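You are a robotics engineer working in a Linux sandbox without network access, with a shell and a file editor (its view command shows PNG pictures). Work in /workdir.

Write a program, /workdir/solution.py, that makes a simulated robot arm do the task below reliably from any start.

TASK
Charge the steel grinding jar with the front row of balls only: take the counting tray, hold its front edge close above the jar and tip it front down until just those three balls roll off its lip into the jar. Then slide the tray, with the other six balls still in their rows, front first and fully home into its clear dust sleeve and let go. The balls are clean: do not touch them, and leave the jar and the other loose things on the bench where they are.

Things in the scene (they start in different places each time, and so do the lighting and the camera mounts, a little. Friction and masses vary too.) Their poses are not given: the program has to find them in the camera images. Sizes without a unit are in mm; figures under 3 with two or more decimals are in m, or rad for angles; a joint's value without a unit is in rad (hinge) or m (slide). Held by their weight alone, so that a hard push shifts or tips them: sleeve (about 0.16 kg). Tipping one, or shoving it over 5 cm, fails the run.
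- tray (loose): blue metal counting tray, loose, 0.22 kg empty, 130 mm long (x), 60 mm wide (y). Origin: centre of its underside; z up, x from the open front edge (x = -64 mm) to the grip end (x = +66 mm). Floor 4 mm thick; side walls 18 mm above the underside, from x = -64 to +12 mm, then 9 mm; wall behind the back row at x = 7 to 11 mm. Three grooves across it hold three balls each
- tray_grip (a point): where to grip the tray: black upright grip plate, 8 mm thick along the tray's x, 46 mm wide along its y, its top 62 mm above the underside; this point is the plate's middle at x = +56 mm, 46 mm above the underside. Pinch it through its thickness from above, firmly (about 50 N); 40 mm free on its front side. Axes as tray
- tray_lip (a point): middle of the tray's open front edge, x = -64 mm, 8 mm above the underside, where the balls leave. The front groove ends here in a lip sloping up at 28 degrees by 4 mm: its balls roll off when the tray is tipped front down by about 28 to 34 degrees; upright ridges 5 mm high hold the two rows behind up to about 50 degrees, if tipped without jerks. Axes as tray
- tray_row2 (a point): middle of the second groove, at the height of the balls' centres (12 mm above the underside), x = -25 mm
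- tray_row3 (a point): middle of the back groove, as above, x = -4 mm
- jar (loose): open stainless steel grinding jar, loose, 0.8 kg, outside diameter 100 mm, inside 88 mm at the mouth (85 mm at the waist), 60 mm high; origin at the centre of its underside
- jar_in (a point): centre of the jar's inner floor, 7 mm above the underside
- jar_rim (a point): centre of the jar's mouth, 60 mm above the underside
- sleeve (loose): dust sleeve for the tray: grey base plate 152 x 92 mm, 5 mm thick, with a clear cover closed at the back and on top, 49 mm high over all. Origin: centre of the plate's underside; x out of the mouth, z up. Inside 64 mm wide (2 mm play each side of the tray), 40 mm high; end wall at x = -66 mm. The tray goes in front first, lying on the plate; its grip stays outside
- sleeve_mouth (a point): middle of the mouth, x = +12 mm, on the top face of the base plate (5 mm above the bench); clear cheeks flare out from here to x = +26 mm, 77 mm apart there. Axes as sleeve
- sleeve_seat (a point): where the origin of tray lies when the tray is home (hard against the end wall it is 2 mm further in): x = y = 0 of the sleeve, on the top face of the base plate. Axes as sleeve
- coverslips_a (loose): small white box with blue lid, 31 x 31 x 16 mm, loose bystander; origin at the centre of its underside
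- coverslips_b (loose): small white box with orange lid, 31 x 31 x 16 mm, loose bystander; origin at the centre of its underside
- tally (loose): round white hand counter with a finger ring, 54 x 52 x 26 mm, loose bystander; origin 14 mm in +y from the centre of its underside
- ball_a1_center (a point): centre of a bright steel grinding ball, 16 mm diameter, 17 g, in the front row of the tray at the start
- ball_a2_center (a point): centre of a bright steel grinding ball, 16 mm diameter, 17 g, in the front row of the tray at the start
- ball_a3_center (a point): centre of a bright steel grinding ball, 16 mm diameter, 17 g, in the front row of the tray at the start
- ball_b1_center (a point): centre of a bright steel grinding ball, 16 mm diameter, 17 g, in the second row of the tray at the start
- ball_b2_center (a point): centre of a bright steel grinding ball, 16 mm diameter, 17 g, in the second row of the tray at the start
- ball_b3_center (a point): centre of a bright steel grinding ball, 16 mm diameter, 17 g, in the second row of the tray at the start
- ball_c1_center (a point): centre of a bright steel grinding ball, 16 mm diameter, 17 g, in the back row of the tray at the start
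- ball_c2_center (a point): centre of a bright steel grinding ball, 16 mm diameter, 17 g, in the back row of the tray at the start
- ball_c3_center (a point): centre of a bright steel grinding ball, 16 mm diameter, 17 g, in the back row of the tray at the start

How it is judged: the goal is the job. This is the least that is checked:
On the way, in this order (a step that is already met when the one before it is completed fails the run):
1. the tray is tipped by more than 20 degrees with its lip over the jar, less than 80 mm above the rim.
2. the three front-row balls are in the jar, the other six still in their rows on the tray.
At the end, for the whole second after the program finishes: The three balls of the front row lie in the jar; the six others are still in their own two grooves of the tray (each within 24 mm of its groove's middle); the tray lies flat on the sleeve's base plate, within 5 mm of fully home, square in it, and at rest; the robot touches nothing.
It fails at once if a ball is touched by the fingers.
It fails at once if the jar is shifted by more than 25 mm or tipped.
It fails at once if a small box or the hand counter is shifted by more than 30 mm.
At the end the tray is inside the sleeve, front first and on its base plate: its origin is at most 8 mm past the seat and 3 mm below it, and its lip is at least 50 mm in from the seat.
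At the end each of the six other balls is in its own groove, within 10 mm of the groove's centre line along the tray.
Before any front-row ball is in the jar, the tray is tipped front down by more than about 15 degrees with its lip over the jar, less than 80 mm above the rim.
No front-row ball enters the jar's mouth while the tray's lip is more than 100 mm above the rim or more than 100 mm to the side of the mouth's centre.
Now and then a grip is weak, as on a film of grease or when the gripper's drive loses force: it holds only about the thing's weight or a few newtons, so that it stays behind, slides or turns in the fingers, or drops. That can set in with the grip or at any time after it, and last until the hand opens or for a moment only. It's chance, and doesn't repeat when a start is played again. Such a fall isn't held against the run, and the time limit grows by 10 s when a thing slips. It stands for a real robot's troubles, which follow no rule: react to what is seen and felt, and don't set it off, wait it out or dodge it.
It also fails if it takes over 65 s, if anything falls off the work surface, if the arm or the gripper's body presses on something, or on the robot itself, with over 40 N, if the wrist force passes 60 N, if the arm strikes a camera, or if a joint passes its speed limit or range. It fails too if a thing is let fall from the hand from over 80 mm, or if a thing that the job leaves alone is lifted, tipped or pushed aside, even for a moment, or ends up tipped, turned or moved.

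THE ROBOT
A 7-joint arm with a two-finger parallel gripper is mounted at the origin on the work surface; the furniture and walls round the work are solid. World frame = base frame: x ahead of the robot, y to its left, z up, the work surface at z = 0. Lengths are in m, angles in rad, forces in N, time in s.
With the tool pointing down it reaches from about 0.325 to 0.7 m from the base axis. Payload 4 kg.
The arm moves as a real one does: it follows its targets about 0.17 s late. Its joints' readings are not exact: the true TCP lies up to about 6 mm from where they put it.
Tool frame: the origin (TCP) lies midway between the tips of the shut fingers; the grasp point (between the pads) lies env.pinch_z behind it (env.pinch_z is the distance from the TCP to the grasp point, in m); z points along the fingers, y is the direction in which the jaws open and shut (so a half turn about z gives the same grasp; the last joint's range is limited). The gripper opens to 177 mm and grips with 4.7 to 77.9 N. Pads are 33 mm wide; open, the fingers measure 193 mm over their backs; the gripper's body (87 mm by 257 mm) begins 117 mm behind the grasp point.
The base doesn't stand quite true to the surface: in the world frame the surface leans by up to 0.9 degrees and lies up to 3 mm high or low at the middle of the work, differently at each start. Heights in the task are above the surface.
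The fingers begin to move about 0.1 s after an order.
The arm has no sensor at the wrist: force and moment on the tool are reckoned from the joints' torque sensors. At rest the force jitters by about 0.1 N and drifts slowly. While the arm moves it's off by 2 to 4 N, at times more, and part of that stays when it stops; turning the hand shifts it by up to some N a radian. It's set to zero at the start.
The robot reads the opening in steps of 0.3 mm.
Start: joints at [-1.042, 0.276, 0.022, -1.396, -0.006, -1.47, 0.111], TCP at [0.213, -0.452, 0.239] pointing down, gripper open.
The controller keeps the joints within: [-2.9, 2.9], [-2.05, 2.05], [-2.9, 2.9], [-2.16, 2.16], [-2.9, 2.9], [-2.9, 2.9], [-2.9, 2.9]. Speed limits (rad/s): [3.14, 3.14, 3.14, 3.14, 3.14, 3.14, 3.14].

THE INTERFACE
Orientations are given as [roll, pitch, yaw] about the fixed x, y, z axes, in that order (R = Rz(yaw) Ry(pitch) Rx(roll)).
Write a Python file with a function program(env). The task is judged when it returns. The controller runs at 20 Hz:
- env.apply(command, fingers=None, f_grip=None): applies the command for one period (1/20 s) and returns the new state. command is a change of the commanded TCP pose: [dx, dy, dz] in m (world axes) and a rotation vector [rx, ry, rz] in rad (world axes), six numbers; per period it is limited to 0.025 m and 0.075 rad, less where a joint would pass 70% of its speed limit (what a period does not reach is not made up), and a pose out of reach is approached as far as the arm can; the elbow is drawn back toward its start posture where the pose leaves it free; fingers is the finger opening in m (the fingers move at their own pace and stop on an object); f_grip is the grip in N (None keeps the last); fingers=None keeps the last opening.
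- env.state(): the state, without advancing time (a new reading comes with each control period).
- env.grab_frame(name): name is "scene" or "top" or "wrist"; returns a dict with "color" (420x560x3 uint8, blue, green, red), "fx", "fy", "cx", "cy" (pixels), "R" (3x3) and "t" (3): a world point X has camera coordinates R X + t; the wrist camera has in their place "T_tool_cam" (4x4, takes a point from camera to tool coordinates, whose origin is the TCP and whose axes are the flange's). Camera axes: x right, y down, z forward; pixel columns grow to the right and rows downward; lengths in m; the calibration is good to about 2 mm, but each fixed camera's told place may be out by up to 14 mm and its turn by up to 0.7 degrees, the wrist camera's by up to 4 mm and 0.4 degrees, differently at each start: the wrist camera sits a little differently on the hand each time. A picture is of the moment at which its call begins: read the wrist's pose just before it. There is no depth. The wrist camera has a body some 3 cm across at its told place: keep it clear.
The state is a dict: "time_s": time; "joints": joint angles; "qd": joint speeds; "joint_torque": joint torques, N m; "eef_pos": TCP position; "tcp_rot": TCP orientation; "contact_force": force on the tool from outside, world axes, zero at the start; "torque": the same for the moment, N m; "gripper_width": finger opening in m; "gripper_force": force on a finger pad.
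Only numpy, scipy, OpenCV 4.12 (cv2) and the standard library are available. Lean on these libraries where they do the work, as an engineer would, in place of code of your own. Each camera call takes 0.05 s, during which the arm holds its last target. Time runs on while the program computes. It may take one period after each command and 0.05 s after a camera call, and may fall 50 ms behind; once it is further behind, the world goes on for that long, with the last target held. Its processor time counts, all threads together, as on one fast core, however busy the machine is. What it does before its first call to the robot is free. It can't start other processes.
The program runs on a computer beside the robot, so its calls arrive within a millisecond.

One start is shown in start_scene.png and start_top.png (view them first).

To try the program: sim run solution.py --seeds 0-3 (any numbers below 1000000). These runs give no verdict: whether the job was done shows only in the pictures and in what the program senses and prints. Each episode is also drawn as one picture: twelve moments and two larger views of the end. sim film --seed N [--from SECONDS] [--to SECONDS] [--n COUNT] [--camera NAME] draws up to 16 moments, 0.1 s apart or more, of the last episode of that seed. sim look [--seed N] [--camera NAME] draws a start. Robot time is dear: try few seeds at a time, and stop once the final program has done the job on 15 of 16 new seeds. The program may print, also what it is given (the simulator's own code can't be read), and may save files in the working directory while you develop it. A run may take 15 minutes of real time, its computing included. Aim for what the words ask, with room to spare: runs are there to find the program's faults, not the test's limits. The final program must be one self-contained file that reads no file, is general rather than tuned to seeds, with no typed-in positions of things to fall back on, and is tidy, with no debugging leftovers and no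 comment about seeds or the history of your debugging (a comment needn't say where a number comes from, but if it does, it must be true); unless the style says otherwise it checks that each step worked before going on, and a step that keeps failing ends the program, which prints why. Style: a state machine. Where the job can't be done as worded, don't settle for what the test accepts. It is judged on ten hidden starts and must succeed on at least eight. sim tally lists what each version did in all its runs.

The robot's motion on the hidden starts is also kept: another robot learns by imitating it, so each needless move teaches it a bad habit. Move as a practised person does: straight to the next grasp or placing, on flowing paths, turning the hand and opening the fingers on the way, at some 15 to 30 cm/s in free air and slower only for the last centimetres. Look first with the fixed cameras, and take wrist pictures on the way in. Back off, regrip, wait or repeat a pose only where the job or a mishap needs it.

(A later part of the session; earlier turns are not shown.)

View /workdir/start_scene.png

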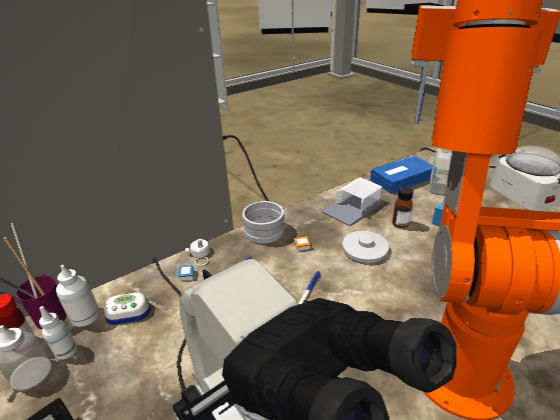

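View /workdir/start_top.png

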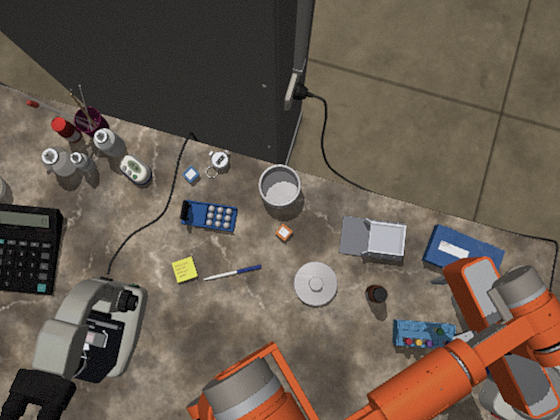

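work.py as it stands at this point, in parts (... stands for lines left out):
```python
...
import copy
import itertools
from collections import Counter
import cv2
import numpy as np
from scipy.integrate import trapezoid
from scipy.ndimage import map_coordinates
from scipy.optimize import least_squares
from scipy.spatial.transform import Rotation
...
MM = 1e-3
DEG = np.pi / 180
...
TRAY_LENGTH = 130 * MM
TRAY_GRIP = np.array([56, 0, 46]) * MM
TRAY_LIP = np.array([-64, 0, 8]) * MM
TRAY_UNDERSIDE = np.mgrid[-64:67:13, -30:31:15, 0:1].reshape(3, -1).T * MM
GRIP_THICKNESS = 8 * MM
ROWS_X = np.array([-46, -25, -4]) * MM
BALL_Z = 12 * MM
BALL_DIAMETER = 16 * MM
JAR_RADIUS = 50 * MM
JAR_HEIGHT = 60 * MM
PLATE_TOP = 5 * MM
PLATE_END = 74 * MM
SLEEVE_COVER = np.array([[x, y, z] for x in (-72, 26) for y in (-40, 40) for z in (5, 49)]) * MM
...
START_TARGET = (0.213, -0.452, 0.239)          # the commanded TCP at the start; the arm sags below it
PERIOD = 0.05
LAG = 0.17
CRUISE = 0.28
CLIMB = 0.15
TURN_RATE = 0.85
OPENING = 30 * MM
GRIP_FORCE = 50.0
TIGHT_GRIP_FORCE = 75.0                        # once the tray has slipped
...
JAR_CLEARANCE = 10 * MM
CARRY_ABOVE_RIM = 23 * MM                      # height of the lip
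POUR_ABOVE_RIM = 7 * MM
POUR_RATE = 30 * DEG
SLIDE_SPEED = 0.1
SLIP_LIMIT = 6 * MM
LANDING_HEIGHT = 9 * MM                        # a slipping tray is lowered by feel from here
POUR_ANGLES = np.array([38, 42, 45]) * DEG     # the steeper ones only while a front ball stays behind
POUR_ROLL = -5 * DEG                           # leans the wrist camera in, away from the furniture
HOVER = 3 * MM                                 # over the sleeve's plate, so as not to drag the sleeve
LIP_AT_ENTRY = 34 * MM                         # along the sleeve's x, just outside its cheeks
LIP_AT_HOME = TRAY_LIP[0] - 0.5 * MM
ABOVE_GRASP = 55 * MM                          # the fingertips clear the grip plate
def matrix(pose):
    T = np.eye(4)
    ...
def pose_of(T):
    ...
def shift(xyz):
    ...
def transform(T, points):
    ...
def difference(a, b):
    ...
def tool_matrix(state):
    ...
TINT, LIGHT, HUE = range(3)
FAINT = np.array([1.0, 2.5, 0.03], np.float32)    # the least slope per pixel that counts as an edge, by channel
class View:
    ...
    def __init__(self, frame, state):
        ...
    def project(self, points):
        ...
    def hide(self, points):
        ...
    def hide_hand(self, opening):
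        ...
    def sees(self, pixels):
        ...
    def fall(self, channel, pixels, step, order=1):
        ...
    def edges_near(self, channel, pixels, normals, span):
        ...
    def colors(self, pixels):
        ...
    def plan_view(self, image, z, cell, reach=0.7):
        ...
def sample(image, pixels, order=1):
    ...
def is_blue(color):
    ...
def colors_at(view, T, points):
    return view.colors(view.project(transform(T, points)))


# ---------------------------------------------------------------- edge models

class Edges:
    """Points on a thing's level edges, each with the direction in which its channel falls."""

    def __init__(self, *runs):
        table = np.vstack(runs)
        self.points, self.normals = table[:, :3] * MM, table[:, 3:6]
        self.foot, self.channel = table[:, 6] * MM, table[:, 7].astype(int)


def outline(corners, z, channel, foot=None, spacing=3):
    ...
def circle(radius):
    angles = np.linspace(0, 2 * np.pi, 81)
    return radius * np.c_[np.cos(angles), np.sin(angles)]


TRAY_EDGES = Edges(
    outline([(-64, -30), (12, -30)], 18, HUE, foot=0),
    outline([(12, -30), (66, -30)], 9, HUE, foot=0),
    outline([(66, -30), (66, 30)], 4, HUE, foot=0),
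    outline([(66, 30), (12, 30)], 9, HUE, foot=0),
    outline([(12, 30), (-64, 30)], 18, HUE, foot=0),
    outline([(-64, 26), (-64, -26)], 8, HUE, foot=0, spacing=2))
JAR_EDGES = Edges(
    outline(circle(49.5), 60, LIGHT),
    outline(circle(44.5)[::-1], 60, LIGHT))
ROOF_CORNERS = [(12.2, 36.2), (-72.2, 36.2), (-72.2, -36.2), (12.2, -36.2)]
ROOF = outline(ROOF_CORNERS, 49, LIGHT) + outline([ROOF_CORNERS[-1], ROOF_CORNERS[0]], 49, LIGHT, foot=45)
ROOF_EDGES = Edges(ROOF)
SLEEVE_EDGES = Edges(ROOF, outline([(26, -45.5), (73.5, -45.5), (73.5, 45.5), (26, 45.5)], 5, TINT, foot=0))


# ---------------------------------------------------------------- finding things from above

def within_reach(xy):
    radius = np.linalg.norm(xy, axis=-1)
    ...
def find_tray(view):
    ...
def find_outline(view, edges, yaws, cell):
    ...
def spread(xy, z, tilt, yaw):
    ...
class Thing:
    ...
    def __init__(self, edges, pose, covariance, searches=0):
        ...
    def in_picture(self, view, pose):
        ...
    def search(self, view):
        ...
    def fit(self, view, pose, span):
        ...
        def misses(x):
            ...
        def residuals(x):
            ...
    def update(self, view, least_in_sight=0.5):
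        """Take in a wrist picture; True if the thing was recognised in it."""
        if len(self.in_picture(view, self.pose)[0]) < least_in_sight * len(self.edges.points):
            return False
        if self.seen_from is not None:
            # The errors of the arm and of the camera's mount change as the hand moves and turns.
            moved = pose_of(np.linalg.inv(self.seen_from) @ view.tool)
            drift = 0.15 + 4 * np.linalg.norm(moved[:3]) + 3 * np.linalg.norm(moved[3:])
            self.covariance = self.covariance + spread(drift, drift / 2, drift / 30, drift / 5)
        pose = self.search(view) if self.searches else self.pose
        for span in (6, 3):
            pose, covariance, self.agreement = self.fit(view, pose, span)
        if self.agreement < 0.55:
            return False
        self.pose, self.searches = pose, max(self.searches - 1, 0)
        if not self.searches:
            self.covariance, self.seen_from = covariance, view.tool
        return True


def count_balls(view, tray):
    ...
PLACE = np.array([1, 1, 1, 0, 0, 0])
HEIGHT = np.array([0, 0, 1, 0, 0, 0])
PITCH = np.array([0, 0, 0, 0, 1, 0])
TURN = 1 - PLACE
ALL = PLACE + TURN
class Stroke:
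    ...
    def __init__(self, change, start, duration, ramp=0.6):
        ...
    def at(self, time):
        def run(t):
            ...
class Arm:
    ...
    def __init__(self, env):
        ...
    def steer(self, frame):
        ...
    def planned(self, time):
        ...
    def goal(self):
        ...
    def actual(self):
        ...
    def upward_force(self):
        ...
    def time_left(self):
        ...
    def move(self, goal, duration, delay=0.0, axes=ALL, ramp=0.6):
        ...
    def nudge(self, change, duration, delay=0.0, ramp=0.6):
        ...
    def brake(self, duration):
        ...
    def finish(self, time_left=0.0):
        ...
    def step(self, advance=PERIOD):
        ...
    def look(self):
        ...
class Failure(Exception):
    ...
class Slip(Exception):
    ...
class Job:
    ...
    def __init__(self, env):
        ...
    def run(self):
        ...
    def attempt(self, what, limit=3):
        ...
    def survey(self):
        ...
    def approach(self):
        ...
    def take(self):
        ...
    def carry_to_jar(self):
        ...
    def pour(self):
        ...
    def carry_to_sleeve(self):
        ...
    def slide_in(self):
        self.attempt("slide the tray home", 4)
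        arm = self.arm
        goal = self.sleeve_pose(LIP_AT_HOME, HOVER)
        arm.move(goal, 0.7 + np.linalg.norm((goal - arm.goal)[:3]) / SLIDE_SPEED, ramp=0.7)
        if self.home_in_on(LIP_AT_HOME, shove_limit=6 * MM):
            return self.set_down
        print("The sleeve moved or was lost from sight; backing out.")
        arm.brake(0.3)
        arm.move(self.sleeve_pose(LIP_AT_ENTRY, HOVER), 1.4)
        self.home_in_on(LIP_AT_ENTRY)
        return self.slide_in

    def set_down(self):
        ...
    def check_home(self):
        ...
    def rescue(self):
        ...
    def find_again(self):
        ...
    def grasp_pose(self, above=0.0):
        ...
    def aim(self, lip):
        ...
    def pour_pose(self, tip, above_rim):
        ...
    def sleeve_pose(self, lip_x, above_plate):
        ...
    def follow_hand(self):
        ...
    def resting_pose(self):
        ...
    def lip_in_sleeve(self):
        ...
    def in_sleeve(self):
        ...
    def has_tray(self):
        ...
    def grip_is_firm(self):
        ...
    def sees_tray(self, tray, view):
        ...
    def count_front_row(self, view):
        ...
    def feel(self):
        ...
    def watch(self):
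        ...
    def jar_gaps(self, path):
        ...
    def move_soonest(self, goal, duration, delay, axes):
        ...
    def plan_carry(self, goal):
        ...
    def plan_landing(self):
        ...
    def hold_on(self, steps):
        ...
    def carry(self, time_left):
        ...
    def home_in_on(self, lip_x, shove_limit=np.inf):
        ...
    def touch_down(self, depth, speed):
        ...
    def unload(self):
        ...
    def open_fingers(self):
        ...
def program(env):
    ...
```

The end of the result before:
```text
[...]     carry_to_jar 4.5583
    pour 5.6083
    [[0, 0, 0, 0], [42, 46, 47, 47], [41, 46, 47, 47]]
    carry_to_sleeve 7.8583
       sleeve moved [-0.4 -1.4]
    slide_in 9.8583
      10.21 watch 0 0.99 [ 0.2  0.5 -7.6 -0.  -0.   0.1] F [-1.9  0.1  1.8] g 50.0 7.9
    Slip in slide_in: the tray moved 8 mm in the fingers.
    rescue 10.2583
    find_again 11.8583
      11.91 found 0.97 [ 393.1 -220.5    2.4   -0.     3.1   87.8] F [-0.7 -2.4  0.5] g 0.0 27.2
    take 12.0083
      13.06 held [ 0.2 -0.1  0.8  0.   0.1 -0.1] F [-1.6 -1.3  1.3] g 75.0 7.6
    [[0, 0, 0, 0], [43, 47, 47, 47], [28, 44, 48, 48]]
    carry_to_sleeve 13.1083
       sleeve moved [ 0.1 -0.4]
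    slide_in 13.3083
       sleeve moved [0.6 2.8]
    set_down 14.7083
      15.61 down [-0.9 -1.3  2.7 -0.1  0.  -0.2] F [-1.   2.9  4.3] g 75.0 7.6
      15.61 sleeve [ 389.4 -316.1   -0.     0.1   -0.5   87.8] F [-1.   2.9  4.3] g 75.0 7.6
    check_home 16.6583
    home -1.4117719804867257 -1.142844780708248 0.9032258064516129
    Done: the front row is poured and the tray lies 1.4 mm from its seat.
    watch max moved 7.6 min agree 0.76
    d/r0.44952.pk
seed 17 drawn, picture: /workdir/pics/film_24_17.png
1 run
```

```bash
cd /workdir; sed -i 's/shove_limit=6 \* MM/shove_limit=10 * MM/' work.py
cat work.py hook.py > dev.py; echo "WEAK=(9.6,9.85,0)" >> dev.py; sim run dev.py --seeds 17 | grep -v ' see '
cat work.py hook.py > dev.py; echo "LIP_AT_HOME=-.069" >> dev.py; sim run dev.py --seeds 16 | tail -14
```

```text
seed 17: ran (18.47 s, 0.38 s of it while the program computed)
  peaks (forces smoothed over 0.04 s; joint_speed as a share of its limit): {'wrist_N': 54.92, 'joint_speed': 0.34}
  printed:
    survey 0.0
    approach 0.425
    take 3.025
      4.47 held [-1.4 -0.6  0.8 -0.1 -0.  -0.1] F [ 0.9 -1.1 -0.1] g 50.0 7.9
    [[42, 48, 49, 44], [42, 48, 49, 48], [31, 44, 49, 49]]
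    carry_to_jar 4.525
    pour 5.575
    [[0, 0, 0, 0], [42, 46, 47, 47], [40, 46, 47, 47]]
    carry_to_sleeve 7.825
      9.93 feel [ 400.7 -206.9   54.5   -0.3   -0.5   87.5] F [-1.9 -1.6  3. ] g 0.0 11.7
    Slip in carry_to_sleeve: the grip went weak.
    rescue 9.925
    find_again 10.325
      10.38 found 1.00 [ 400.4 -208.2    5.    -0.1    3.4   82.3] F [-0.6 -3.1  9.5] g 3.6 27.8
    take 11.925
      13.62 held [-0.5  2.3  0.1 -0.3  0.2  0.1] F [-1.6 -1.9  1. ] g 74.8 7.6
    [[0, 0, 0, 0], [41, 47, 49, 48], [21, 40, 49, 49]]
    carry_to_sleeve 13.675
       sleeve moved [-0.1 -0.7]
    slide_in 13.875
       sleeve moved [0.7 2.9]
    set_down 15.275
      16.02 down [-1.1 -1.   4.  -0.1  0.  -0.4] F [-2.9 -0.2  0.2] g 74.9 7.6
      16.02 sleeve [ 389.2 -315.9    0.2    0.1   -0.5   87.9] F [-2.9 -0.2  0.2] g 74.9 7.6
    check_home 17.075
    home -0.8257733949612878 -1.3692122489310246 0.8387096774193549
    Done: the front row is poured and the tray lies 0.8 mm from its seat.
    watch max moved 2.2 min agree 0.76
    d/r0.44952.pk
seed 17 drawn, picture: /workdir/pics/film_25_17.png
1 run
    carry_to_sleeve 8.025
       sleeve moved [ 0.2 -1.5]
    slide_in 10.025
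       sleeve moved [0.4 2. ]
    set_down 11.425
      11.97 down [-4.7  1.1  5.   0.1 -0.1 -0.4] F [ 2.5  3.8 -1.2] g 50.0 7.9
      11.97 sleeve [ 409.2 -311.9    5.     0.3   -0.    93.5] F [ 2.5  3.8 -1.2] g 50.0 7.9
    check_home 13.025
    home -4.048607834889542 0.7257185548337071 0.8666666666666667
    Done: the front row is poured and the tray lies 4.0 mm from its seat.
    watch max moved 2.2 min agree 0.74
    d/r0.45987.pk
seed 16 drawn, picture: /workdir/pics/film_26_16.png
1 run
```

```bash
cd /workdir; python3 - <<'E'
import pickle,glob,os
from work import *
np.set_printoptions(precision=1,suppress=True,linewidth=150);U=np.r_[[1e3]*3,[1/DEG]*3]
st,fr=pickle.load(open('d/r0.44952.pk','rb'))
for c,k,r in st:
    if 9.75<r['time_s']<10.5: print('%.2f'%r['time_s'],r['eef_pos']*1e3,'%.1f %.1f'%(r['gripper_width']*1e3,r['gripper_force']),r['contact_force'])
G=matrix(np.r_[TRAY_GRIP - [0, 0, .0115], np.pi, 0, -np.pi / 2]);ims=[]
for fn in sorted(glob.glob('d/r*'),key=os.path.getmtime)[-10:]:
    st,fr=pickle.load(open(fn,'rb'));r=[r for c,k,r in st if r['gripper_force']>40][-1]
    if r['eef_pos'][1]>0: continue
    T=tool_matrix(r)@np.linalg.inv(G);v=View(fr[-1][2],fr[-1][1])
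    s=Thing(ROOF_EDGES,pose_of(T@shift([0,0,-.005])),spread(4,4,.1,1),1);s.update(v);s.update(v)
    v.hide(transform(matrix(s.pose),SLEEVE_COVER));t=Thing(TRAY_EDGES,pose_of(matrix(s.pose)@shift([0,0,.005])),spread(4,.1,.1,1));t.update(v,.05)
    xs=np.arange(58,82,1.);pr=colors_at(v,matrix(s.pose),np.array([[[x,y,6] for y in range(5,25)] for x in xs])*MM).mean(1)
    print(fn,pose_of(np.linalg.inv(matrix(s.pose))@matrix(t.pose))*U,s.pose*U)
    ims.append(cv2.resize(v.color[160:270,270:470],None,fx=4,fy=4,interpolation=cv2.INTER_CUBIC))
cv2.imwrite('m.png',np.vstack([np.hstack(ims[-4:-2]),np.hstack(ims[-2:])]))
E
```

View /workdir/m.png

```text
9.78 [ 402.5 -149.3   89.1] 7.9 50.0 [-0.3 -1.4 -3.8]
9.88 [ 399.9 -156.9   75.6] 7.9 50.0 [-1.6 -2.7  1. ]
9.93 [ 399.  -158.8   69.9] 11.7 0.0 [-1.9 -1.6  3. ]
9.97 [ 398.2 -159.9   64.1] 12.0 35.6 [-1.8  4.5 56. ]
10.03 [ 399.1 -158.3   64. ] 7.6 29.3 [-13.1  10.8  61. ]
10.07 [ 400.4 -157.6   63.9] 2.9 28.7 [-9.9 12.9 58.7]
10.12 [ 400.8 -159.8   64. ] 7.3 25.0 [-10.1   3.6  52. ]
10.18 [ 400.5 -162.7   64.2] 13.2 16.0 [-3.  -0.3 33.7]
10.22 [ 400.3 -164.8   64.4] 17.3 8.6 [-1.7 -1.  18.9]
10.28 [ 399.7 -166.4   64.6] 21.1 4.5 [ 0.6 -2.4 10.7]
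10.32 [ 398.4 -166.7   64.6] 24.6 3.4 [-0.  -2.6  8.7]
10.38 [ 397.5 -166.4   64.6] 27.8 3.6 [-0.6 -3.1  9.5]
10.47 [ 396.9 -166.2   64.6] 29.6 3.2 [-0.5 -3.1  8.3]
d/r0.47129.pk [-0.  -2.6  5.  -0.   0.  -0.3] [ 388.3 -305.7   -2.3    0.2   -0.1   93.6]
d/r0.48541.pk [-0.5 -1.8  5.  -0.   0.   0.2] [ 366.4 -356.8    1.     0.1   -0.1   75. ]
d/r0.47260.pk [-0.5 -1.3  5.  -0.   0.   0.1] [ 366.8 -317.2   -4.4    0.1   -0.2   73.2]
d/r0.47288.pk [ 0.1  1.   5.  -0.   0.   0.2] [ 401.2 -360.8    2.7    0.2   -0.2   75. ]
d/r0.47295.pk [-1.3 -1.5  5.   0.   0.   0.2] [ 366.  -320.9    0.9    0.1   -0.7   73.9]
d/r0.48776.pk [-0.6  1.5  5.  -0.   0.   0.2] [ 381.2 -363.5   -1.7    0.1   -0.2   88.4]
d/r0.47361.pk [ 4.9 -1.8  5.   0.  -0.   0.1] [ 371.3 -343.9   -6.6    0.4   -0.2   72.9]
d/r0.44952.pk [-0.8 -1.9  5.   0.   0.   0. ] [ 388.9 -315.1   -1.5    0.4   -0.6   87.6]
d/r0.45987.pk [-0.7 -0.1  5.  -0.  -0.  -0.3] [ 409.4 -315.4    4.4    0.5   -0.3   93.1]
```

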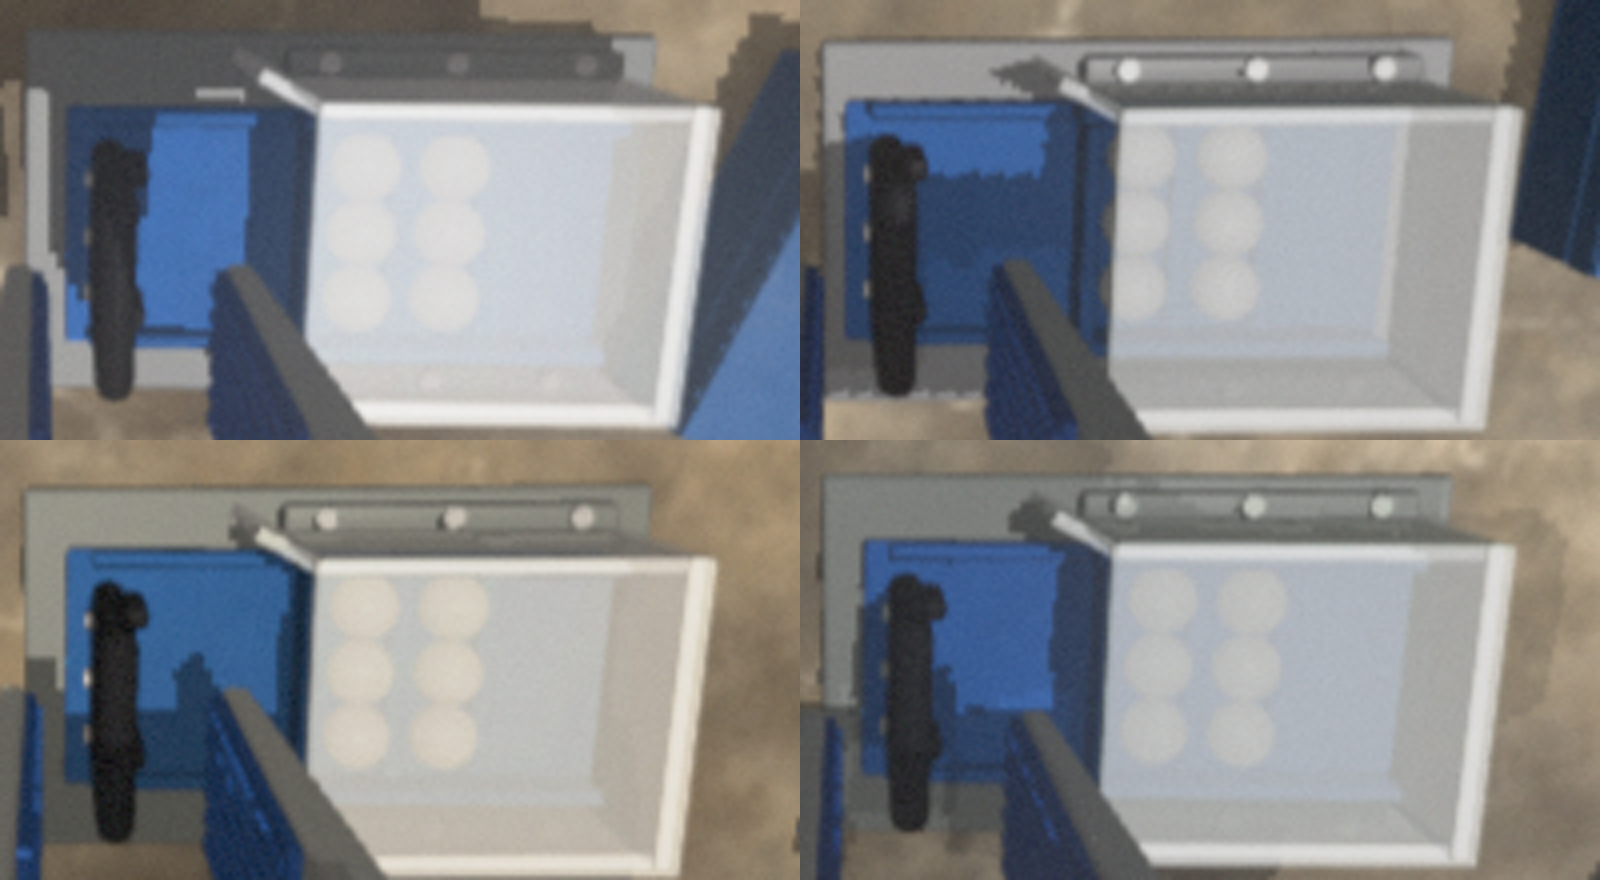

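```bash
cd /workdir; cat > t4.py <<'E'
import pickle,glob,os,sys
from work import *
np.set_printoptions(precision=1,suppress=True,linewidth=170);U=np.r_[[1e3]*3,[1/DEG]*3]
G=matrix(np.r_[TRAY_GRIP - [0, 0, .0115], np.pi, 0, -np.pi / 2])
for fn in sys.argv[1:]:
    st,fr=pickle.load(open(fn,'rb'));r=[r for c,k,r in st if r['gripper_force']>40][-1];print(fn,r['eef_pos']*1e3,r['tcp_rot']/DEG)
    T=tool_matrix(r)@np.linalg.inv(G)
    for n,s_,f in fr[-11:]:
        v=View(f,s_);s=Thing(ROOF_EDGES,pose_of(T@shift([0,0,-.005])),spread(6,6,.05,1),1);s.update(v,.3);s.update(v,.3)
        v.hide(transform(matrix(s.pose),SLEEVE_COVER));t=Thing(TRAY_EDGES,pose_of(v.tool@np.linalg.inv(G)),spread(4,3,.1,1));t.update(v,.05)
        print('%.2f'%s_['time_s'],s.pose*U,'%.2f'%s.agreement,pose_of(np.linalg.inv(matrix(s.pose))@matrix(t.pose))*U,pose_of(G@np.linalg.inv(v.tool)@matrix(t.pose))*U,s_['contact_force'])
    if fn==sys.argv[1]:
      for c,k,q in st:
        if fr[-2][1]['time_s']<q['time_s']<r['time_s']+.3: print('%.2f'%q['time_s'],q['eef_pos']*1e3,q['tcp_rot']/DEG,q['contact_force'])
E
python3 t4.py d/r0.47361.pk d/r0.47129.pk d/r0.47260.pk; sim tally | tail -12
```

```text
d/r0.47361.pk [ 389.6 -290.    32.7] [-179.8    0.3  -17. ]
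12.07 [ 369.5 -347.4   -5.5    0.3   -0.2   73.3] 1.00 [177.3 -11.2  77.3  -1.3  -0.7   1.5] [ 2.1 -0.2  1.2  0.  -0.   0.3] [-3.6  1.6 -2.7]
12.27 [ 369.6 -348.    -7.     0.3   -0.2   73.2] 1.00 [134.1  -4.5  67.4  -0.6  -0.2   0.5] [ 2.  -0.2  1.1  0.   0.   0.3] [-3.2 -0.9 -0.8]
12.47 [ 370.5 -347.    -7.1    0.3   -0.2   73.2] 1.00 [112.2  -0.9  42.4  -0.2  -0.1   0.1] [ 3.6 -0.1  0.9  0.   0.   0.4] [-2.8 -0.1 -1. ]
12.67 [ 371.2 -346.3   -5.6    0.3   -0.2   73.2] 1.00 [105.8   0.1  18.5  -0.1  -0.1   0.2] [ 3.6 -0.5  1.9  0.   0.   0.5] [-2.9 -1.2 -1.7]
12.87 [ 371.1 -346.8   -5.     0.3   -0.2   73.1] 1.00 [105.1  -0.1   8.7  -0.   -0.    0.1] [ 3.  -0.9  2.7 -0.   0.   0.2] [-1.2  0.8 -2.9]
13.07 [ 371.  -346.8   -4.4    0.3   -0.2   73.2] 1.00 [97.1  1.4  5.1  0.1 -0.  -0.2] [ 3.7 -0.6  1.9  0.  -0.   0. ] [-1.7  0.9 -1.5]
13.27 [ 370.9 -347.1   -4.9    0.3   -0.2   73.3] 1.00 [81.8  0.8  5.4  0.1  0.   0.1] [ 3.7 -0.5  1.8  0.  -0.   0.1] [-1.8 -0.5 -2.9]
13.47 [ 371.6 -346.2   -4.     0.3   -0.2   73.4] 1.00 [60.9  0.8  5.2  0.1  0.  -0.4] [ 3.7 -0.6  1.9  0.  -0.  -0. ] [-3.3  1.2 -2.8]
13.67 [ 371.4 -346.    -4.6    0.3   -0.2   73.4] 0.77 [41.   0.7  6.3  0.1  0.  -0.5] [ 3.8 -0.6  1.9  0.  -0.  -0. ] [-4.9  0.9 -2.5]
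13.87 [ 371.4 -345.4   -4.7    0.3   -0.2   73.5] 0.77 [21.9  0.8  4.9  0.1  0.  -0.7] [ 3.7 -0.5 -0.1  0.   0.   0. ] [-4.1 -0.4 -4.1]
15.72 [ 371.3 -343.9   -6.7    0.3   -0.2   72.9] 1.00 [ 0.3  0.4 55.1  0.   0.1 -0.1] [0. 0. 0. 0. 0. 0.] [-2.1 -0.5  0.7]
13.97 [ 390.2 -281.3   35.2] [-179.8    0.4  -17.3] [-3.8  0.5 -4.4]
14.02 [ 389.3 -283.9   35.3] [-179.8    0.4  -17.4] [-3.5  0.3 -3.9]
14.07 [ 388.5 -286.2   35.3] [-179.8    0.4  -17.4] [-3.9  0.5 -4. ]
14.12 [ 387.9 -287.9   35.3] [-179.8    0.4  -17.4] [-4.3  0.8 -4.3]
14.17 [ 387.6 -289.1   35.1] [-179.8    0.4  -17.4] [-4.7  0.4 -4.7]
14.22 [ 387.5 -289.6   34.8] [-179.8    0.4  -17.4] [-4.4  0.2 -4.2]
14.27 [ 387.4 -289.6   34.5] [-179.8    0.4  -17.4] [-4.5  0.4 -4.2]
14.32 [ 387.4 -289.5   34.1] [-179.7    0.5  -17.3] [-4.6  0.1 -4.3]
14.37 [ 387.6 -289.3   33.9] [-179.7    0.5  -17.2] [-4.6  0.2 -3.9]
14.42 [ 387.9 -289.    33.6] [-179.7    0.5  -17.1] [-4.3  0.4 -3.9]
14.47 [ 388.6 -288.6   33.3] [-179.8    0.5  -17. ] [-4.5 -0.1 -3.8]
14.52 [ 389.2 -288.7   33. ] [-179.7    0.4  -17. ] [-3.9  0.6 -3.8]
14.57 [ 389.4 -289.4   32.9] [-179.8    0.4  -17. ] [-4.2  0.9 -2.2]
14.62 [ 389.5 -289.8   32.8] [-179.8    0.4  -17. ] [-3.9  1.5  0.2]
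14.67 [ 389.6 -289.9   32.7] [-179.8    0.4  -17. ] [-4.7  2.8  5. ]
14.72 [ 389.6 -290.    32.7] [-179.8    0.3  -17. ] [-5.   3.7  8.3]
14.77 [ 389.3 -290.2   32.2] [-179.8    0.4  -17.1] [-3.2  1.4 -0.1]
14.82 [ 389.  -290.8   32.2] [-179.9    0.3  -17.1] [-3.6  0.8  1.2]
14.87 [ 389.  -291.2   31.9] [-179.9    0.3  -17.1] [-3.6  0.5 -0.4]
14.92 [ 389.2 -291.4   31.9] [-179.9    0.3  -17.1] [-3.9  0.3  0.4]
14.97 [ 389.3 -291.4   31.7] [-179.9    0.3  -17.1] [-3.5  0.4  0.3]
d/r0.47129.pk [ 387.5 -250.8   36.8] [-180.     0.2    2.9]
9.60 [ 388.7 -308.5   -1.5    0.2   -0.    93.2] 1.00 [148.3 -36.9  73.5  -0.9  -0.8  -2.7] [-0.9  0.7 -0.6 -0.  -0.   0.1] [ 2.2  2.9 -3.2]
9.80 [ 388.6 -308.4   -1.6    0.2   -0.    93.5] 1.00 [118.6 -14.5  57.7  -0.5  -0.4  -1.3] [ 1.3  0.7 -0.8  0.  -0.   0. ] [-1.1  1.1 -2.7]
10.00 [ 388.5 -308.3   -1.2    0.2   -0.    93.6] 1.00 [107.8  -5.7  32.3  -0.1  -0.3  -0.4] [ 1.3  0.7 -0.4  0.   0.   0.1] [-1.4  1.3 -2.6]
10.20 [ 388.7 -308.1   -0.5    0.2   -0.    93.3] 1.00 [104.4  -5.   14.4  -0.2  -0.2   0.7] [ 1.3  0.6 -0.4  0.   0.   0.1] [-0.6  3.1 -1.6]
10.40 [ 388.2 -308.6   -1.2    0.2   -0.    93.2] 1.00 [100.   -1.7  10.2   0.   -0.1   0.5] [ 1.2  0.6 -0.4  0.   0.   0.1] [ 0.3  2.7 -2.1]
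10.60 [ 388.2 -308.5   -1.3    0.2   -0.    93.3] 1.00 [92.4  2.8  8.3  0.4 -0.2  0.1] [ 1.4  0.6 -0.5  0.   0.   0.1] [-0.7  2.4 -3.7]
10.80 [ 388.5 -307.6   -0.7    0.2   -0.    93.6] 1.00 [74.6 -1.4  9.  -0.  -0.  -0.2] [ 1.4  0.5 -0.1 -0.  -0.  -0. ] [-0.5  2.2 -2.9]
11.00 [ 387.9 -308.3   -3.3    0.2   -0.1   93.3] 1.00 [55.5 -0.2 11.6  0.1 -0.  -0.1] [ 1.4  0.5 -0.1 -0.  -0.   0. ] [ 0.   2.  -1.9]
11.20 [ 387.7 -307.5   -3.     0.2   -0.1   93.5] 1.00 [35.9 -1.6 11.8  0.1 -0.  -0.2] [ 1.3  0.3  0.3 -0.  -0.  -0. ] [-0.1  2.3 -2.3]
11.40 [ 387.8 -306.7   -2.7    0.2   -0.1   93.5] 1.00 [16.5 -0.1 11.2  0.1 -0.  -0.5] [ 1.5  0.4  0.  -0.  -0.  -0.1] [ 0.3  1.5 -3.3]
13.50 [ 388.3 -305.7   -2.4    0.2   -0.1   93.6] 1.00 [ 0.1 -0.5 55.   0.1 -0.2 -0.2] [ 0. -0.  0.  0.  0. -0.] [0.2 1.2 2.1]
d/r0.47260.pk [ 382.8 -267.    36.1] [-179.9    0.1  -16.7]
11.30 [ 366.2 -319.9   -3.4    0.1   -0.1   73.6] 1.00 [155.1  -6.   73.9  -1.1  -0.7   1.5] [ 1.2 -0.7 -0.6  0.  -0.   0.2] [-1.1 -0.7 -4. ]
11.50 [ 366.3 -319.4   -3.1    0.1   -0.1   73.6] 1.00 [116.6  -1.8  57.1  -0.4  -0.2   0.1] [ 2.7 -0.6 -0.9  0.  -0.   0.1] [-0.8 -3.9 -1.7]
11.70 [ 366.5 -319.3   -2.4    0.1   -0.1   73.5] 1.00 [101.6   0.5  30.2   0.1  -0.2  -0. ] [ 2.7 -0.6 -0.8  0.  -0.   0.2] [-0.2 -2.3 -4. ]
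11.90 [ 366.6 -319.2   -1.8    0.1   -0.1   73.6] 1.00 [98.1  0.9 11.5  0.1 -0.1 -0.1] [ 2.9 -0.7 -0.6  0.  -0.   0.2] [-1.4 -1.5 -4. ]
12.10 [ 366.6 -319.4   -1.9    0.1   -0.1   73.6] 1.00 [96.5  0.5  7.3  0.1 -0.   0. ] [ 2.9 -0.8 -0.4  0.   0.   0.3] [-0.5 -1.  -3.7]
12.30 [ 366.3 -319.5   -2.4    0.1   -0.1   73.6] 1.00 [89.7  1.2  6.5  0.2 -0.   0.2] [ 2.9 -0.8 -0.3  0.   0.   0.3] [ 0.1 -1.6 -4.8]
12.50 [ 366.8 -318.8   -1.5    0.1   -0.1   73.5] 1.00 [74.2  0.3  5.6  0.1 -0.1  0.3] [ 2.8 -0.7 -0.5  0.  -0.   0.3] [ 0.4 -0.7 -3. ]
12.70 [ 366.8 -318.4   -1.7    0.1   -0.1   73.5] 0.81 [52.7  0.5  6.4  0.1 -0.  -0.1] [ 2.9 -0.6 -0.4  0.   0.   0.1] [ 0.3 -1.3 -3.5]
12.90 [ 365.1 -319.8   -7.     0.1   -0.1   73.5] 0.73 [35.1 -0.8 12.3  0.1 -0.  -0.1] [ 2.9 -0.7 -0.3  0.   0.   0.2] [-0.6 -1.5 -3.1]
13.10 [ 365.7 -318.6   -5.8    0.1   -0.1   73.6] 0.73 [15.7 -0.4 11.5  0.1 -0.  -0.3] [ 2.9 -0.6 -0.1  0.   0.   0.1] [-0.6 -0.9 -3.8]
15.05 [ 366.8 -317.2   -4.4    0.1   -0.1   73.2] 1.00 [-3.1  0.9 56.4  0.1 -0.   0.1] [-0.  0.  0.  0.  0. -0.] [-0.9 -0.8 -2.5]
version 7, dev.py: 1 runs, on seeds 10; peak wrist force 6 N, highest fall 64 mm, largest shift of a thing to be left alone 0 mm
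version 8, dev.py: 1 runs, on seeds 11; peak wrist force 22 N, highest fall 28 mm, largest shift of a thing to be left alone 1 mm
version 9, dev.py: 1 runs, on seeds 12; peak wrist force 12 N, highest fall 62 mm, largest shift of a thing to be left alone 0 mm
version 10, dev.py: 1 runs, on seeds 11; peak wrist force 28 N, highest fall 11 mm, largest shift of a thing to be left alone 0 mm
version 11, dev.py: 1 runs, on seeds 13; peak wrist force 6 N, highest fall 44 mm, largest shift of a thing to be left alone 0 mm
version 12, dev.py: 1 runs, on seeds 14; peak wrist force 16 N, highest fall 60 mm, largest shift of a thing to be left alone 0 mm
version 13, dev.py: 1 runs, on seeds 15; peak wrist force 15 N, highest fall 55 mm, largest shift of a thing to be left alone 0 mm
version 14, dev.py: 1 runs, on seeds 16; peak wrist force 5 N, highest fall 53 mm, largest shift of a thing to be left alone 0 mm
version 15, dev.py: 1 runs, on seeds 17; peak wrist force 10 N, highest fall 63 mm, largest shift of a thing to be left alone 0 mm
version 16, dev.py: 1 runs, on seeds 17; peak wrist force 55 N, highest fall 57 mm, largest shift of a thing to be left alone 0 mm
version 17, dev.py: 1 runs, on seeds 16; peak wrist force 5 N, highest fall 58 mm, largest shift of a thing to be left alone 0 mm
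The program as it stands hasn't run.
```

```bash
cd /workdir; python3 - <<'E'
s=open('work.py').read()
def rep(a,b):
    global s
    assert a in s,a
    s=s.replace(a,b)
a=s.index("ROOF_CORNERS =");b=s.index("SLEEVE_EDGES =")
s=s[:a]+"ROOF = outline([(12, 36), (-72, 36), (-72, -36), (12, -36), (12, 36)], 49, LIGHT)\nROOF_EDGES = Edges(ROOF, least_agreement=0.85)\n"+s[b:]
rep('''    """Points on a thing's level edges, each with the direction in which its channel falls."""

    def __init__(self, *runs):
''','''    """Points on a thing's level edges, each with the direction in which its channel falls.  The
    thing counts as recognised when least_agreement of the points in sight lie on edges."""

    def __init__(self, *runs, least_agreement=0.55):
        self.least_agreement = least_agreement
''')
rep("self.agreement < 0.55","self.agreement < self.edges.least_agreement")
open('work.py','w').write(s)
E
cat > t5.py <<'E'
import pickle,glob,os,sys
from work import *
np.set_printoptions(precision=1,suppress=True,linewidth=220);U=np.r_[[1e3]*3,[1/DEG]*3]
for fn in sorted(glob.glob('d/r*'),key=os.path.getmtime):
    st,fr=pickle.load(open(fn,'rb'))
    if st[-1][2]['eef_pos'][1]>-.2: continue
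    v=View(fr[0][2],fr[0][1]);s=Thing(SLEEVE_EDGES,find_outline(v,SLEEVE_EDGES,np.arange(-180,180,8)*DEG,.004),spread(20,5,.05,5),2);A=[];B=[]
    for n,q,f in fr[1:]:
        if q['gripper_width']<.025: break
        if s.update(View(f,q),.8 if s.searches else .6): A.append((s.pose,s.agreement))
    p0=s.pose
    for n,q,f in fr[-13:]:
        t=Thing(ROOF_EDGES,p0,spread(6,6,.05,1));v=View(f,q)
        t.update(v,.35);t.update(v,.35)
        if t.agreement: B.append((t.pose,t.agreement))
    Ti=np.linalg.inv(matrix(B[-1][0]));print(fn)
    for k in range(3): print('  ',*[np.array([transform(Ti,p[:3])[k]*1e3 for p,a in X]) for X in (A,B)])
    print('   agree',*[[int(a*100) for p,a in X] for X in (A,B)])
E
python3 t5.py
```

```text
d/r0.49092.pk
   [5.5 5.8 5.9 5.9 5.9 5.6 5.4 5.3 5.2] [3.5 3.4 3.  3.2 2.8 2.9 2.4 0.4 0.5 0.4 0. ]
   [3.9 3.7 3.7 3.8 3.9 4.  4.  3.8 3.7] [3.4 3.4 3.6 3.3 3.5 3.4 3.  3.1 3.  2.5 0. ]
   [ 5.   4.3  3.5  2.7  1.8  1.   0.5  0.  -0.1] [-0.4 -0.2 -0.2  0.7  0.4  0.6  0.5 -0.2  0.1  0.2  0. ]
   agree [99, 92, 98, 98, 98, 96, 94, 93, 90] [100, 100, 100, 100, 100, 100, 100, 100, 100, 100, 100]
d/r0.47988.pk
   [2.  2.7 3.1 3.  2.7 2.4 2.  2.2 2.6] [0.8 0.8 0.3 0.5 0.6 0.4 0.3 0.2 0.2 0. ]
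   [1.5 1.1 1.2 0.9 0.9 1.  1.3 1.4 1.8] [1.4 1.2 1.2 1.  0.9 1.1 1.  0.8 0.9 0. ]
   [ 2.4  1.9  1.6  1.2  0.7  0.4  0.2  0.2 -0.1] [1.1 0.8 0.1 0.6 1.3 0.9 0.6 0.7 0.6 0. ]
   agree [99, 89, 92, 100, 100, 99, 96, 91, 86] [100, 100, 100, 100, 100, 100, 100, 100, 99, 100]
d/r0.46813.pk
   [-0.5  0.3  0.6  0.8  1.2  1.2  0.8  0.4 -0. ] [-0.5 -0.7 -0.1 -0.3 -0.4  0.1 -0.4 -0.4 -0.3 -0.2  0. ]
   [ 0.2 -0.3 -0.4 -0.3 -0.2 -0.1 -0.1 -0.  -0. ] [ 0.1  0.  -0.5 -0.3 -0.4 -0.7 -0.4 -0.4 -0.4 -0.3  0. ]
   [ 5.2  3.7  3.3  3.2  2.4  1.4  0.5 -0.1 -0.4] [-0.7 -1.1  0.2  0.2  0.2  1.   0.2  0.1  0.3  0.5  0. ]
   agree [96, 97, 98, 79, 94, 99, 98, 94, 75] [100, 100, 100, 100, 100, 100, 100, 100, 100, 100, 100]
d/r0.48840.pk
   [-0.  -0.   0.2  0.5  0.4 -0.1 -0.7 -0.7 -0.5] [ 0.8  0.4  0.6  0.4  0.3  0.5  0.5  0.5 -0.1 -0.1  0. ]
   [ 1.6  1.5  1.2  0.9  0.5  0.2  0.2  0.  -0.1] [-1.  -0.7 -0.9 -0.7 -0.8 -0.8 -0.9 -0.9 -0.4 -0.3  0. ]
   [ 1.5  1.4  0.8 -0.1 -1.2 -1.8 -2.1 -1.6 -1.5] [0.9 0.6 1.1 0.7 0.6 1.  1.3 1.3 0.4 0.5 0. ]
   agree [99, 97, 96, 92, 94, 91, 91, 86, 75] [100, 100, 100, 100, 100, 100, 100, 100, 100, 100, 100]
d/r0.46112.pk
   [ 0.9  0.7  0.9  0.9  0.8  0.4 -0.5 -1.  -1. ] [ 1.3  0.2  0.5  0.1  0.2 -0.2  0.2 -0.1 -0.4 -0.6  0. ]
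   [1.7 2.  1.7 1.4 0.9 0.8 0.8 0.8 0.8] [-1.1 -0.3 -0.6 -0.6 -0.5 -0.4 -0.6 -0.5 -0.2 -0.   0. ]
   [ 1.1  1.8  1.1  0.3 -1.1 -1.8 -2.5 -2.7 -2.6] [ 1.1 -0.   0.5  0.2  0.3 -0.1  0.7  0.  -0.2 -0.5  0. ]
   agree [100, 96, 96, 86, 96, 96, 91, 93, 76] [100, 100, 100, 100, 100, 100, 100, 100, 100, 100, 100]
d/r0.47801.pk
   [-4.3 -3.7 -2.7 -2.4 -1.9 -1.7 -2.  -2.3 -2.6] [ 1.9  0.5  0.1  0.2  0.7  0.3  0.1 -0.  -0.3 -0.4 -0.3  0. ]
   [4.1 3.6 2.7 2.  1.2 1.2 1.3 1.4 1.8] [-0.4  0.3  0.3  0.2 -0.2 -0.   0.1  0.   0.2  0.2  0.2  0. ]
   [ 3.8  3.1  1.8  0.7 -0.4 -1.2 -2.  -2.5 -2.5] [ 2.1  0.7  0.3  0.7  1.3  0.7  0.6  0.5 -0.3 -0.4 -0.3  0. ]
   agree [99, 89, 89, 97, 98, 95, 99, 98, 70] [100, 100, 100, 100, 100, 100, 100, 100, 100, 100, 99, 100]
d/r0.46608.pk
   [ 0.5  0.5  0.9  1.4  1.4  1.   0.2 -1.  -1.8] [-0.7  0.2 -0.1  0.1  0.4  0.5  0.2 -0.2 -0.1 -0.   0. ]
   [ 1.1  1.1  0.9  0.5  0.2  0.2  0.1  0.  -0. ] [-0.3 -0.7 -0.6 -0.7 -0.9 -0.9 -0.7 -0.4 -0.3 -0.2  0. ]
   [ 2.9  3.3  2.5  1.2  0.2 -0.7 -1.4 -1.9 -2. ] [-0.1  1.2  0.8  1.2  1.6  1.7  1.4  0.3  0.3  0.4  0. ]
   agree [98, 95, 94, 99, 97, 98, 100, 98, 80] [100, 100, 100, 100, 100, 100, 100, 100, 100, 100, 100]
d/r0.48354.pk
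   [-0.4  0.5  0.9  0.9  0.8  0.4 -0.7 -0.2] [ 0.8  0.2  0.1  0.4  0.8  0.4 -0.1  0.2 -0.3 -0.4  0. ]
   [-0.4 -0.6 -0.5 -0.3 -0.4  0.   0.3  0.7] [ 0.6  0.6  0.7  0.5  0.1  0.1  0.4 -0.1  0.3  0.3  0. ]
   [-1.8 -2.2 -2.6 -2.7 -2.8 -3.  -3.2 -3. ] [ 0.8 -0.  -0.7 -0.5  0.4  0.1 -0.4  0.4 -0.4 -0.6  0. ]
   agree [99, 99, 100, 99, 98, 95, 89, 78] [100, 100, 100, 100, 100, 100, 100, 100, 100, 100, 100]
d/r0.47129.pk
   [-4.6 -4.1 -3.2 -2.4 -1.9 -1.8 -1.8 -2.1 -2.3] [-0.1 -0.3 -0.2  0.3 -0.2 -0.3  0.  -0.1 -0.1 -0.2  0. ]
   [ 0.8  0.4 -0.3 -0.6 -0.9 -0.7 -0.5 -0.3 -0. ] [-0.2  0.   0.2 -0.1  0.4  0.4  0.1  0.1  0.1  0.2  0. ]
   [ 1.   0.5 -0.  -0.4 -0.4 -0.5 -0.8 -0.9 -1.1] [-0.1 -0.2  0.   0.7  0.  -0.2  0.3  0.2  0.1 -0.1  0. ]
   agree [100, 93, 94, 96, 96, 92, 96, 98, 84] [100, 100, 100, 100, 100, 100, 100, 100, 100, 100, 100]
d/r0.48541.pk
   [ 0.9  1.3  1.2  0.9  0.5  0.4 -0.4  0.4] [-1.1 -0.7 -0.1  0.2  0.  -0.1 -0.3 -0.1 -0.4 -0.3  0. ]
   [ 1.8  1.7  1.3  0.9  0.5  0.1 -0.4 -0.8] [0.8 0.5 0.6 0.4 0.5 0.5 0.6 0.5 0.5 0.5 0. ]
   [-3.5 -3.3 -2.9 -2.5 -2.4 -2.3 -2.4 -2.5] [-1.4 -1.4 -1.  -0.5 -0.4 -0.4 -0.5  0.3  0.  -0.   0. ]
   agree [97, 98, 98, 96, 98, 100, 91, 80] [100, 100, 100, 100, 100, 100, 100, 100, 100, 100, 100]
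d/r0.47260.pk
   [ 0.9  1.7  1.8  1.5  0.8 -0.5 -1.8 -2.6] [ 0.   0.1  0.2  0.5  0.4 -0.   0.4  0.1 -0.1 -0.2  0. ]
   [-1.8 -1.5 -1.  -0.3  0.2  0.6  1.   1.3] [ 0.1  0.1 -0.  -0.1 -0.2  0.1 -0.2  0.3  0.4  0.4  0. ]
   [ 3.7  1.7  0.4 -0.3 -0.7 -1.5 -2.1 -2.2] [-0.1  0.2  0.8  1.3  1.1  0.7  1.5  0.5  0.4  0.2  0. ]
   agree [95, 94, 88, 92, 96, 96, 99, 71] [100, 100, 100, 100, 100, 100, 100, 100, 100, 100, 100]
d/r0.47288.pk
   [-1.4 -1.6 -1.3 -0.7 -0.6 -0.4 -0.7 -1.2 -1.3] [ 0.5  0.3  0.2  0.4 -0.   0.1  0.2  0.  -0.2 -0.2  0. ]
   [-0.1  0.1  0.1  0.  -0.1  0.   0.1  0.2  0.3] [-0.3 -0.1 -0.1 -0.2  0.1 -0.  -0.1 -0.2 -0.1 -0.2  0. ]
   [ 1.8  2.4  1.9  1.   0.1 -0.9 -1.7 -2.2 -2.5] [ 0.5  0.2  0.1  0.3 -0.2  0.1  0.2  0.2  0.1  0.2 -0. ]
   agree [93, 88, 89, 89, 93, 93, 96, 97, 70] [100, 100, 100, 100, 100, 100, 100, 100, 100, 100, 100]
d/r0.47295.pk
   [-0.3 -0.3  0.1  0.2 -0.  -0.2 -0.7 -1.2 -1.2] [0.3 1.1 1.  1.6 1.3 0.6 0.3 0.2 0.1 0. ]
   [2.7 2.4 2.  1.6 1.2 0.9 0.6 0.6 0.8] [0.8 0.4 0.6 0.1 0.3 0.6 0.7 0.8 0.8 0. ]
   [-0.4 -0.1 -0.7 -1.  -1.3 -1.5 -1.6 -1.8 -1.9] [-0.4  0.7  0.5  1.5  1.   0.9  0.4  0.1 -0.   0. ]
   agree [97, 96, 95, 93, 94, 92, 93, 94, 73] [100, 100, 100, 100, 100, 100, 100, 100, 100, 100]
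d/r0.48776.pk
   [3.4 3.6 3.5 3.2 2.6 1.8 1.1 0.9] [0.3 0.7 0.9 0.9 1.1 1.1 1.  0.8 0.6 0.4 0.1 0.2 0. ]
   [0.7 0.7 0.9 1.2 1.3 1.5 1.6 1.8] [1.8 1.7 1.4 1.5 1.4 1.5 1.5 1.1 0.9 0.7 0.4 0.4 0. ]
   [ 1.5  1.   0.6 -0.  -0.4 -0.7 -1.2 -1.4] [-1.4 -0.5 -0.  -0.1  0.5  0.4  0.4  0.7  0.5  0.5  0.4  0.4 -0. ]
   agree [98, 98, 98, 99, 98, 96, 100, 74] [100, 100, 100, 100, 100, 100, 100, 100, 100, 100, 100, 100, 100]
d/r0.47361.pk
   [-5.8  0.3  3.2  2.8  2.9  2.3  0.7  0.2  0. ] [0. 0. 0. 0. 0. 0. 0. 0. 0. 0. 0.]
   [-2.  -2.8 -2.2 -2.3 -2.  -1.2 -0.6 -0.3  0. ] [0. 0. 0. 0. 0. 0. 0. 0. 0. 0. 0.]
   [7.9 2.9 1.  1.2 1.4 1.  0.6 0.1 0. ] [0. 0. 0. 0. 0. 0. 0. 0. 0. 0. 0.]
   agree [95, 74, 86, 69, 76, 77, 79, 70, 68] [42, 65, 65, 58, 56, 57, 61, 54, 60, 67, 71]
d/r0.44952.pk
   [-4.  -3.  -2.2 -1.8 -1.7 -1.9 -2.2 -2.2] [-0.4 -0.3  0.2  0.6  0.5  0.3  0.4 -0.1 -0.1 -0.2 -0.2 -0.2 -0. ]
   [1.5 1.  0.7 0.4 0.4 0.5 0.7 1.1] [ 0.5  0.4  0.  -0.  -0.   0.1  0.   0.2  0.2  0.2  0.1  0.2  0. ]
   [ 2.8  1.7  0.9  0.1 -0.5 -1.  -1.3 -1.1] [ 0.4  0.8  1.2  1.4  1.4  1.2  1.3  0.7  0.7  0.1  0.2 -0.  -0. ]
   agree [97, 96, 97, 96, 94, 93, 89, 76] [100, 100, 100, 100, 100, 100, 100, 100, 100, 100, 100, 100, 100]
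d/r0.45987.pk
   [6.8 6.8 6.8 6.7 6.  5.2 4.2 3.3 3.2] [5.3 5.3 5.2 5.5 5.  4.5 4.4 4.3 4.2 0. ]
   [-0.8 -0.6 -0.4 -0.1  0.3  0.6  1.   1.4  1.6] [0.7 0.4 0.5 0.2 0.6 0.2 0.  0.  0.1 0. ]
   [-1.  -1.1 -1.8 -2.6 -3.1 -3.  -3.  -2.8 -2.9] [0.4 0.4 0.3 0.8 0.2 0.4 0.5 0.4 0.3 0. ]
   agree [97, 96, 94, 96, 96, 97, 96, 95, 68] [100, 100, 100, 100, 100, 100, 100, 100, 100, 100]
```

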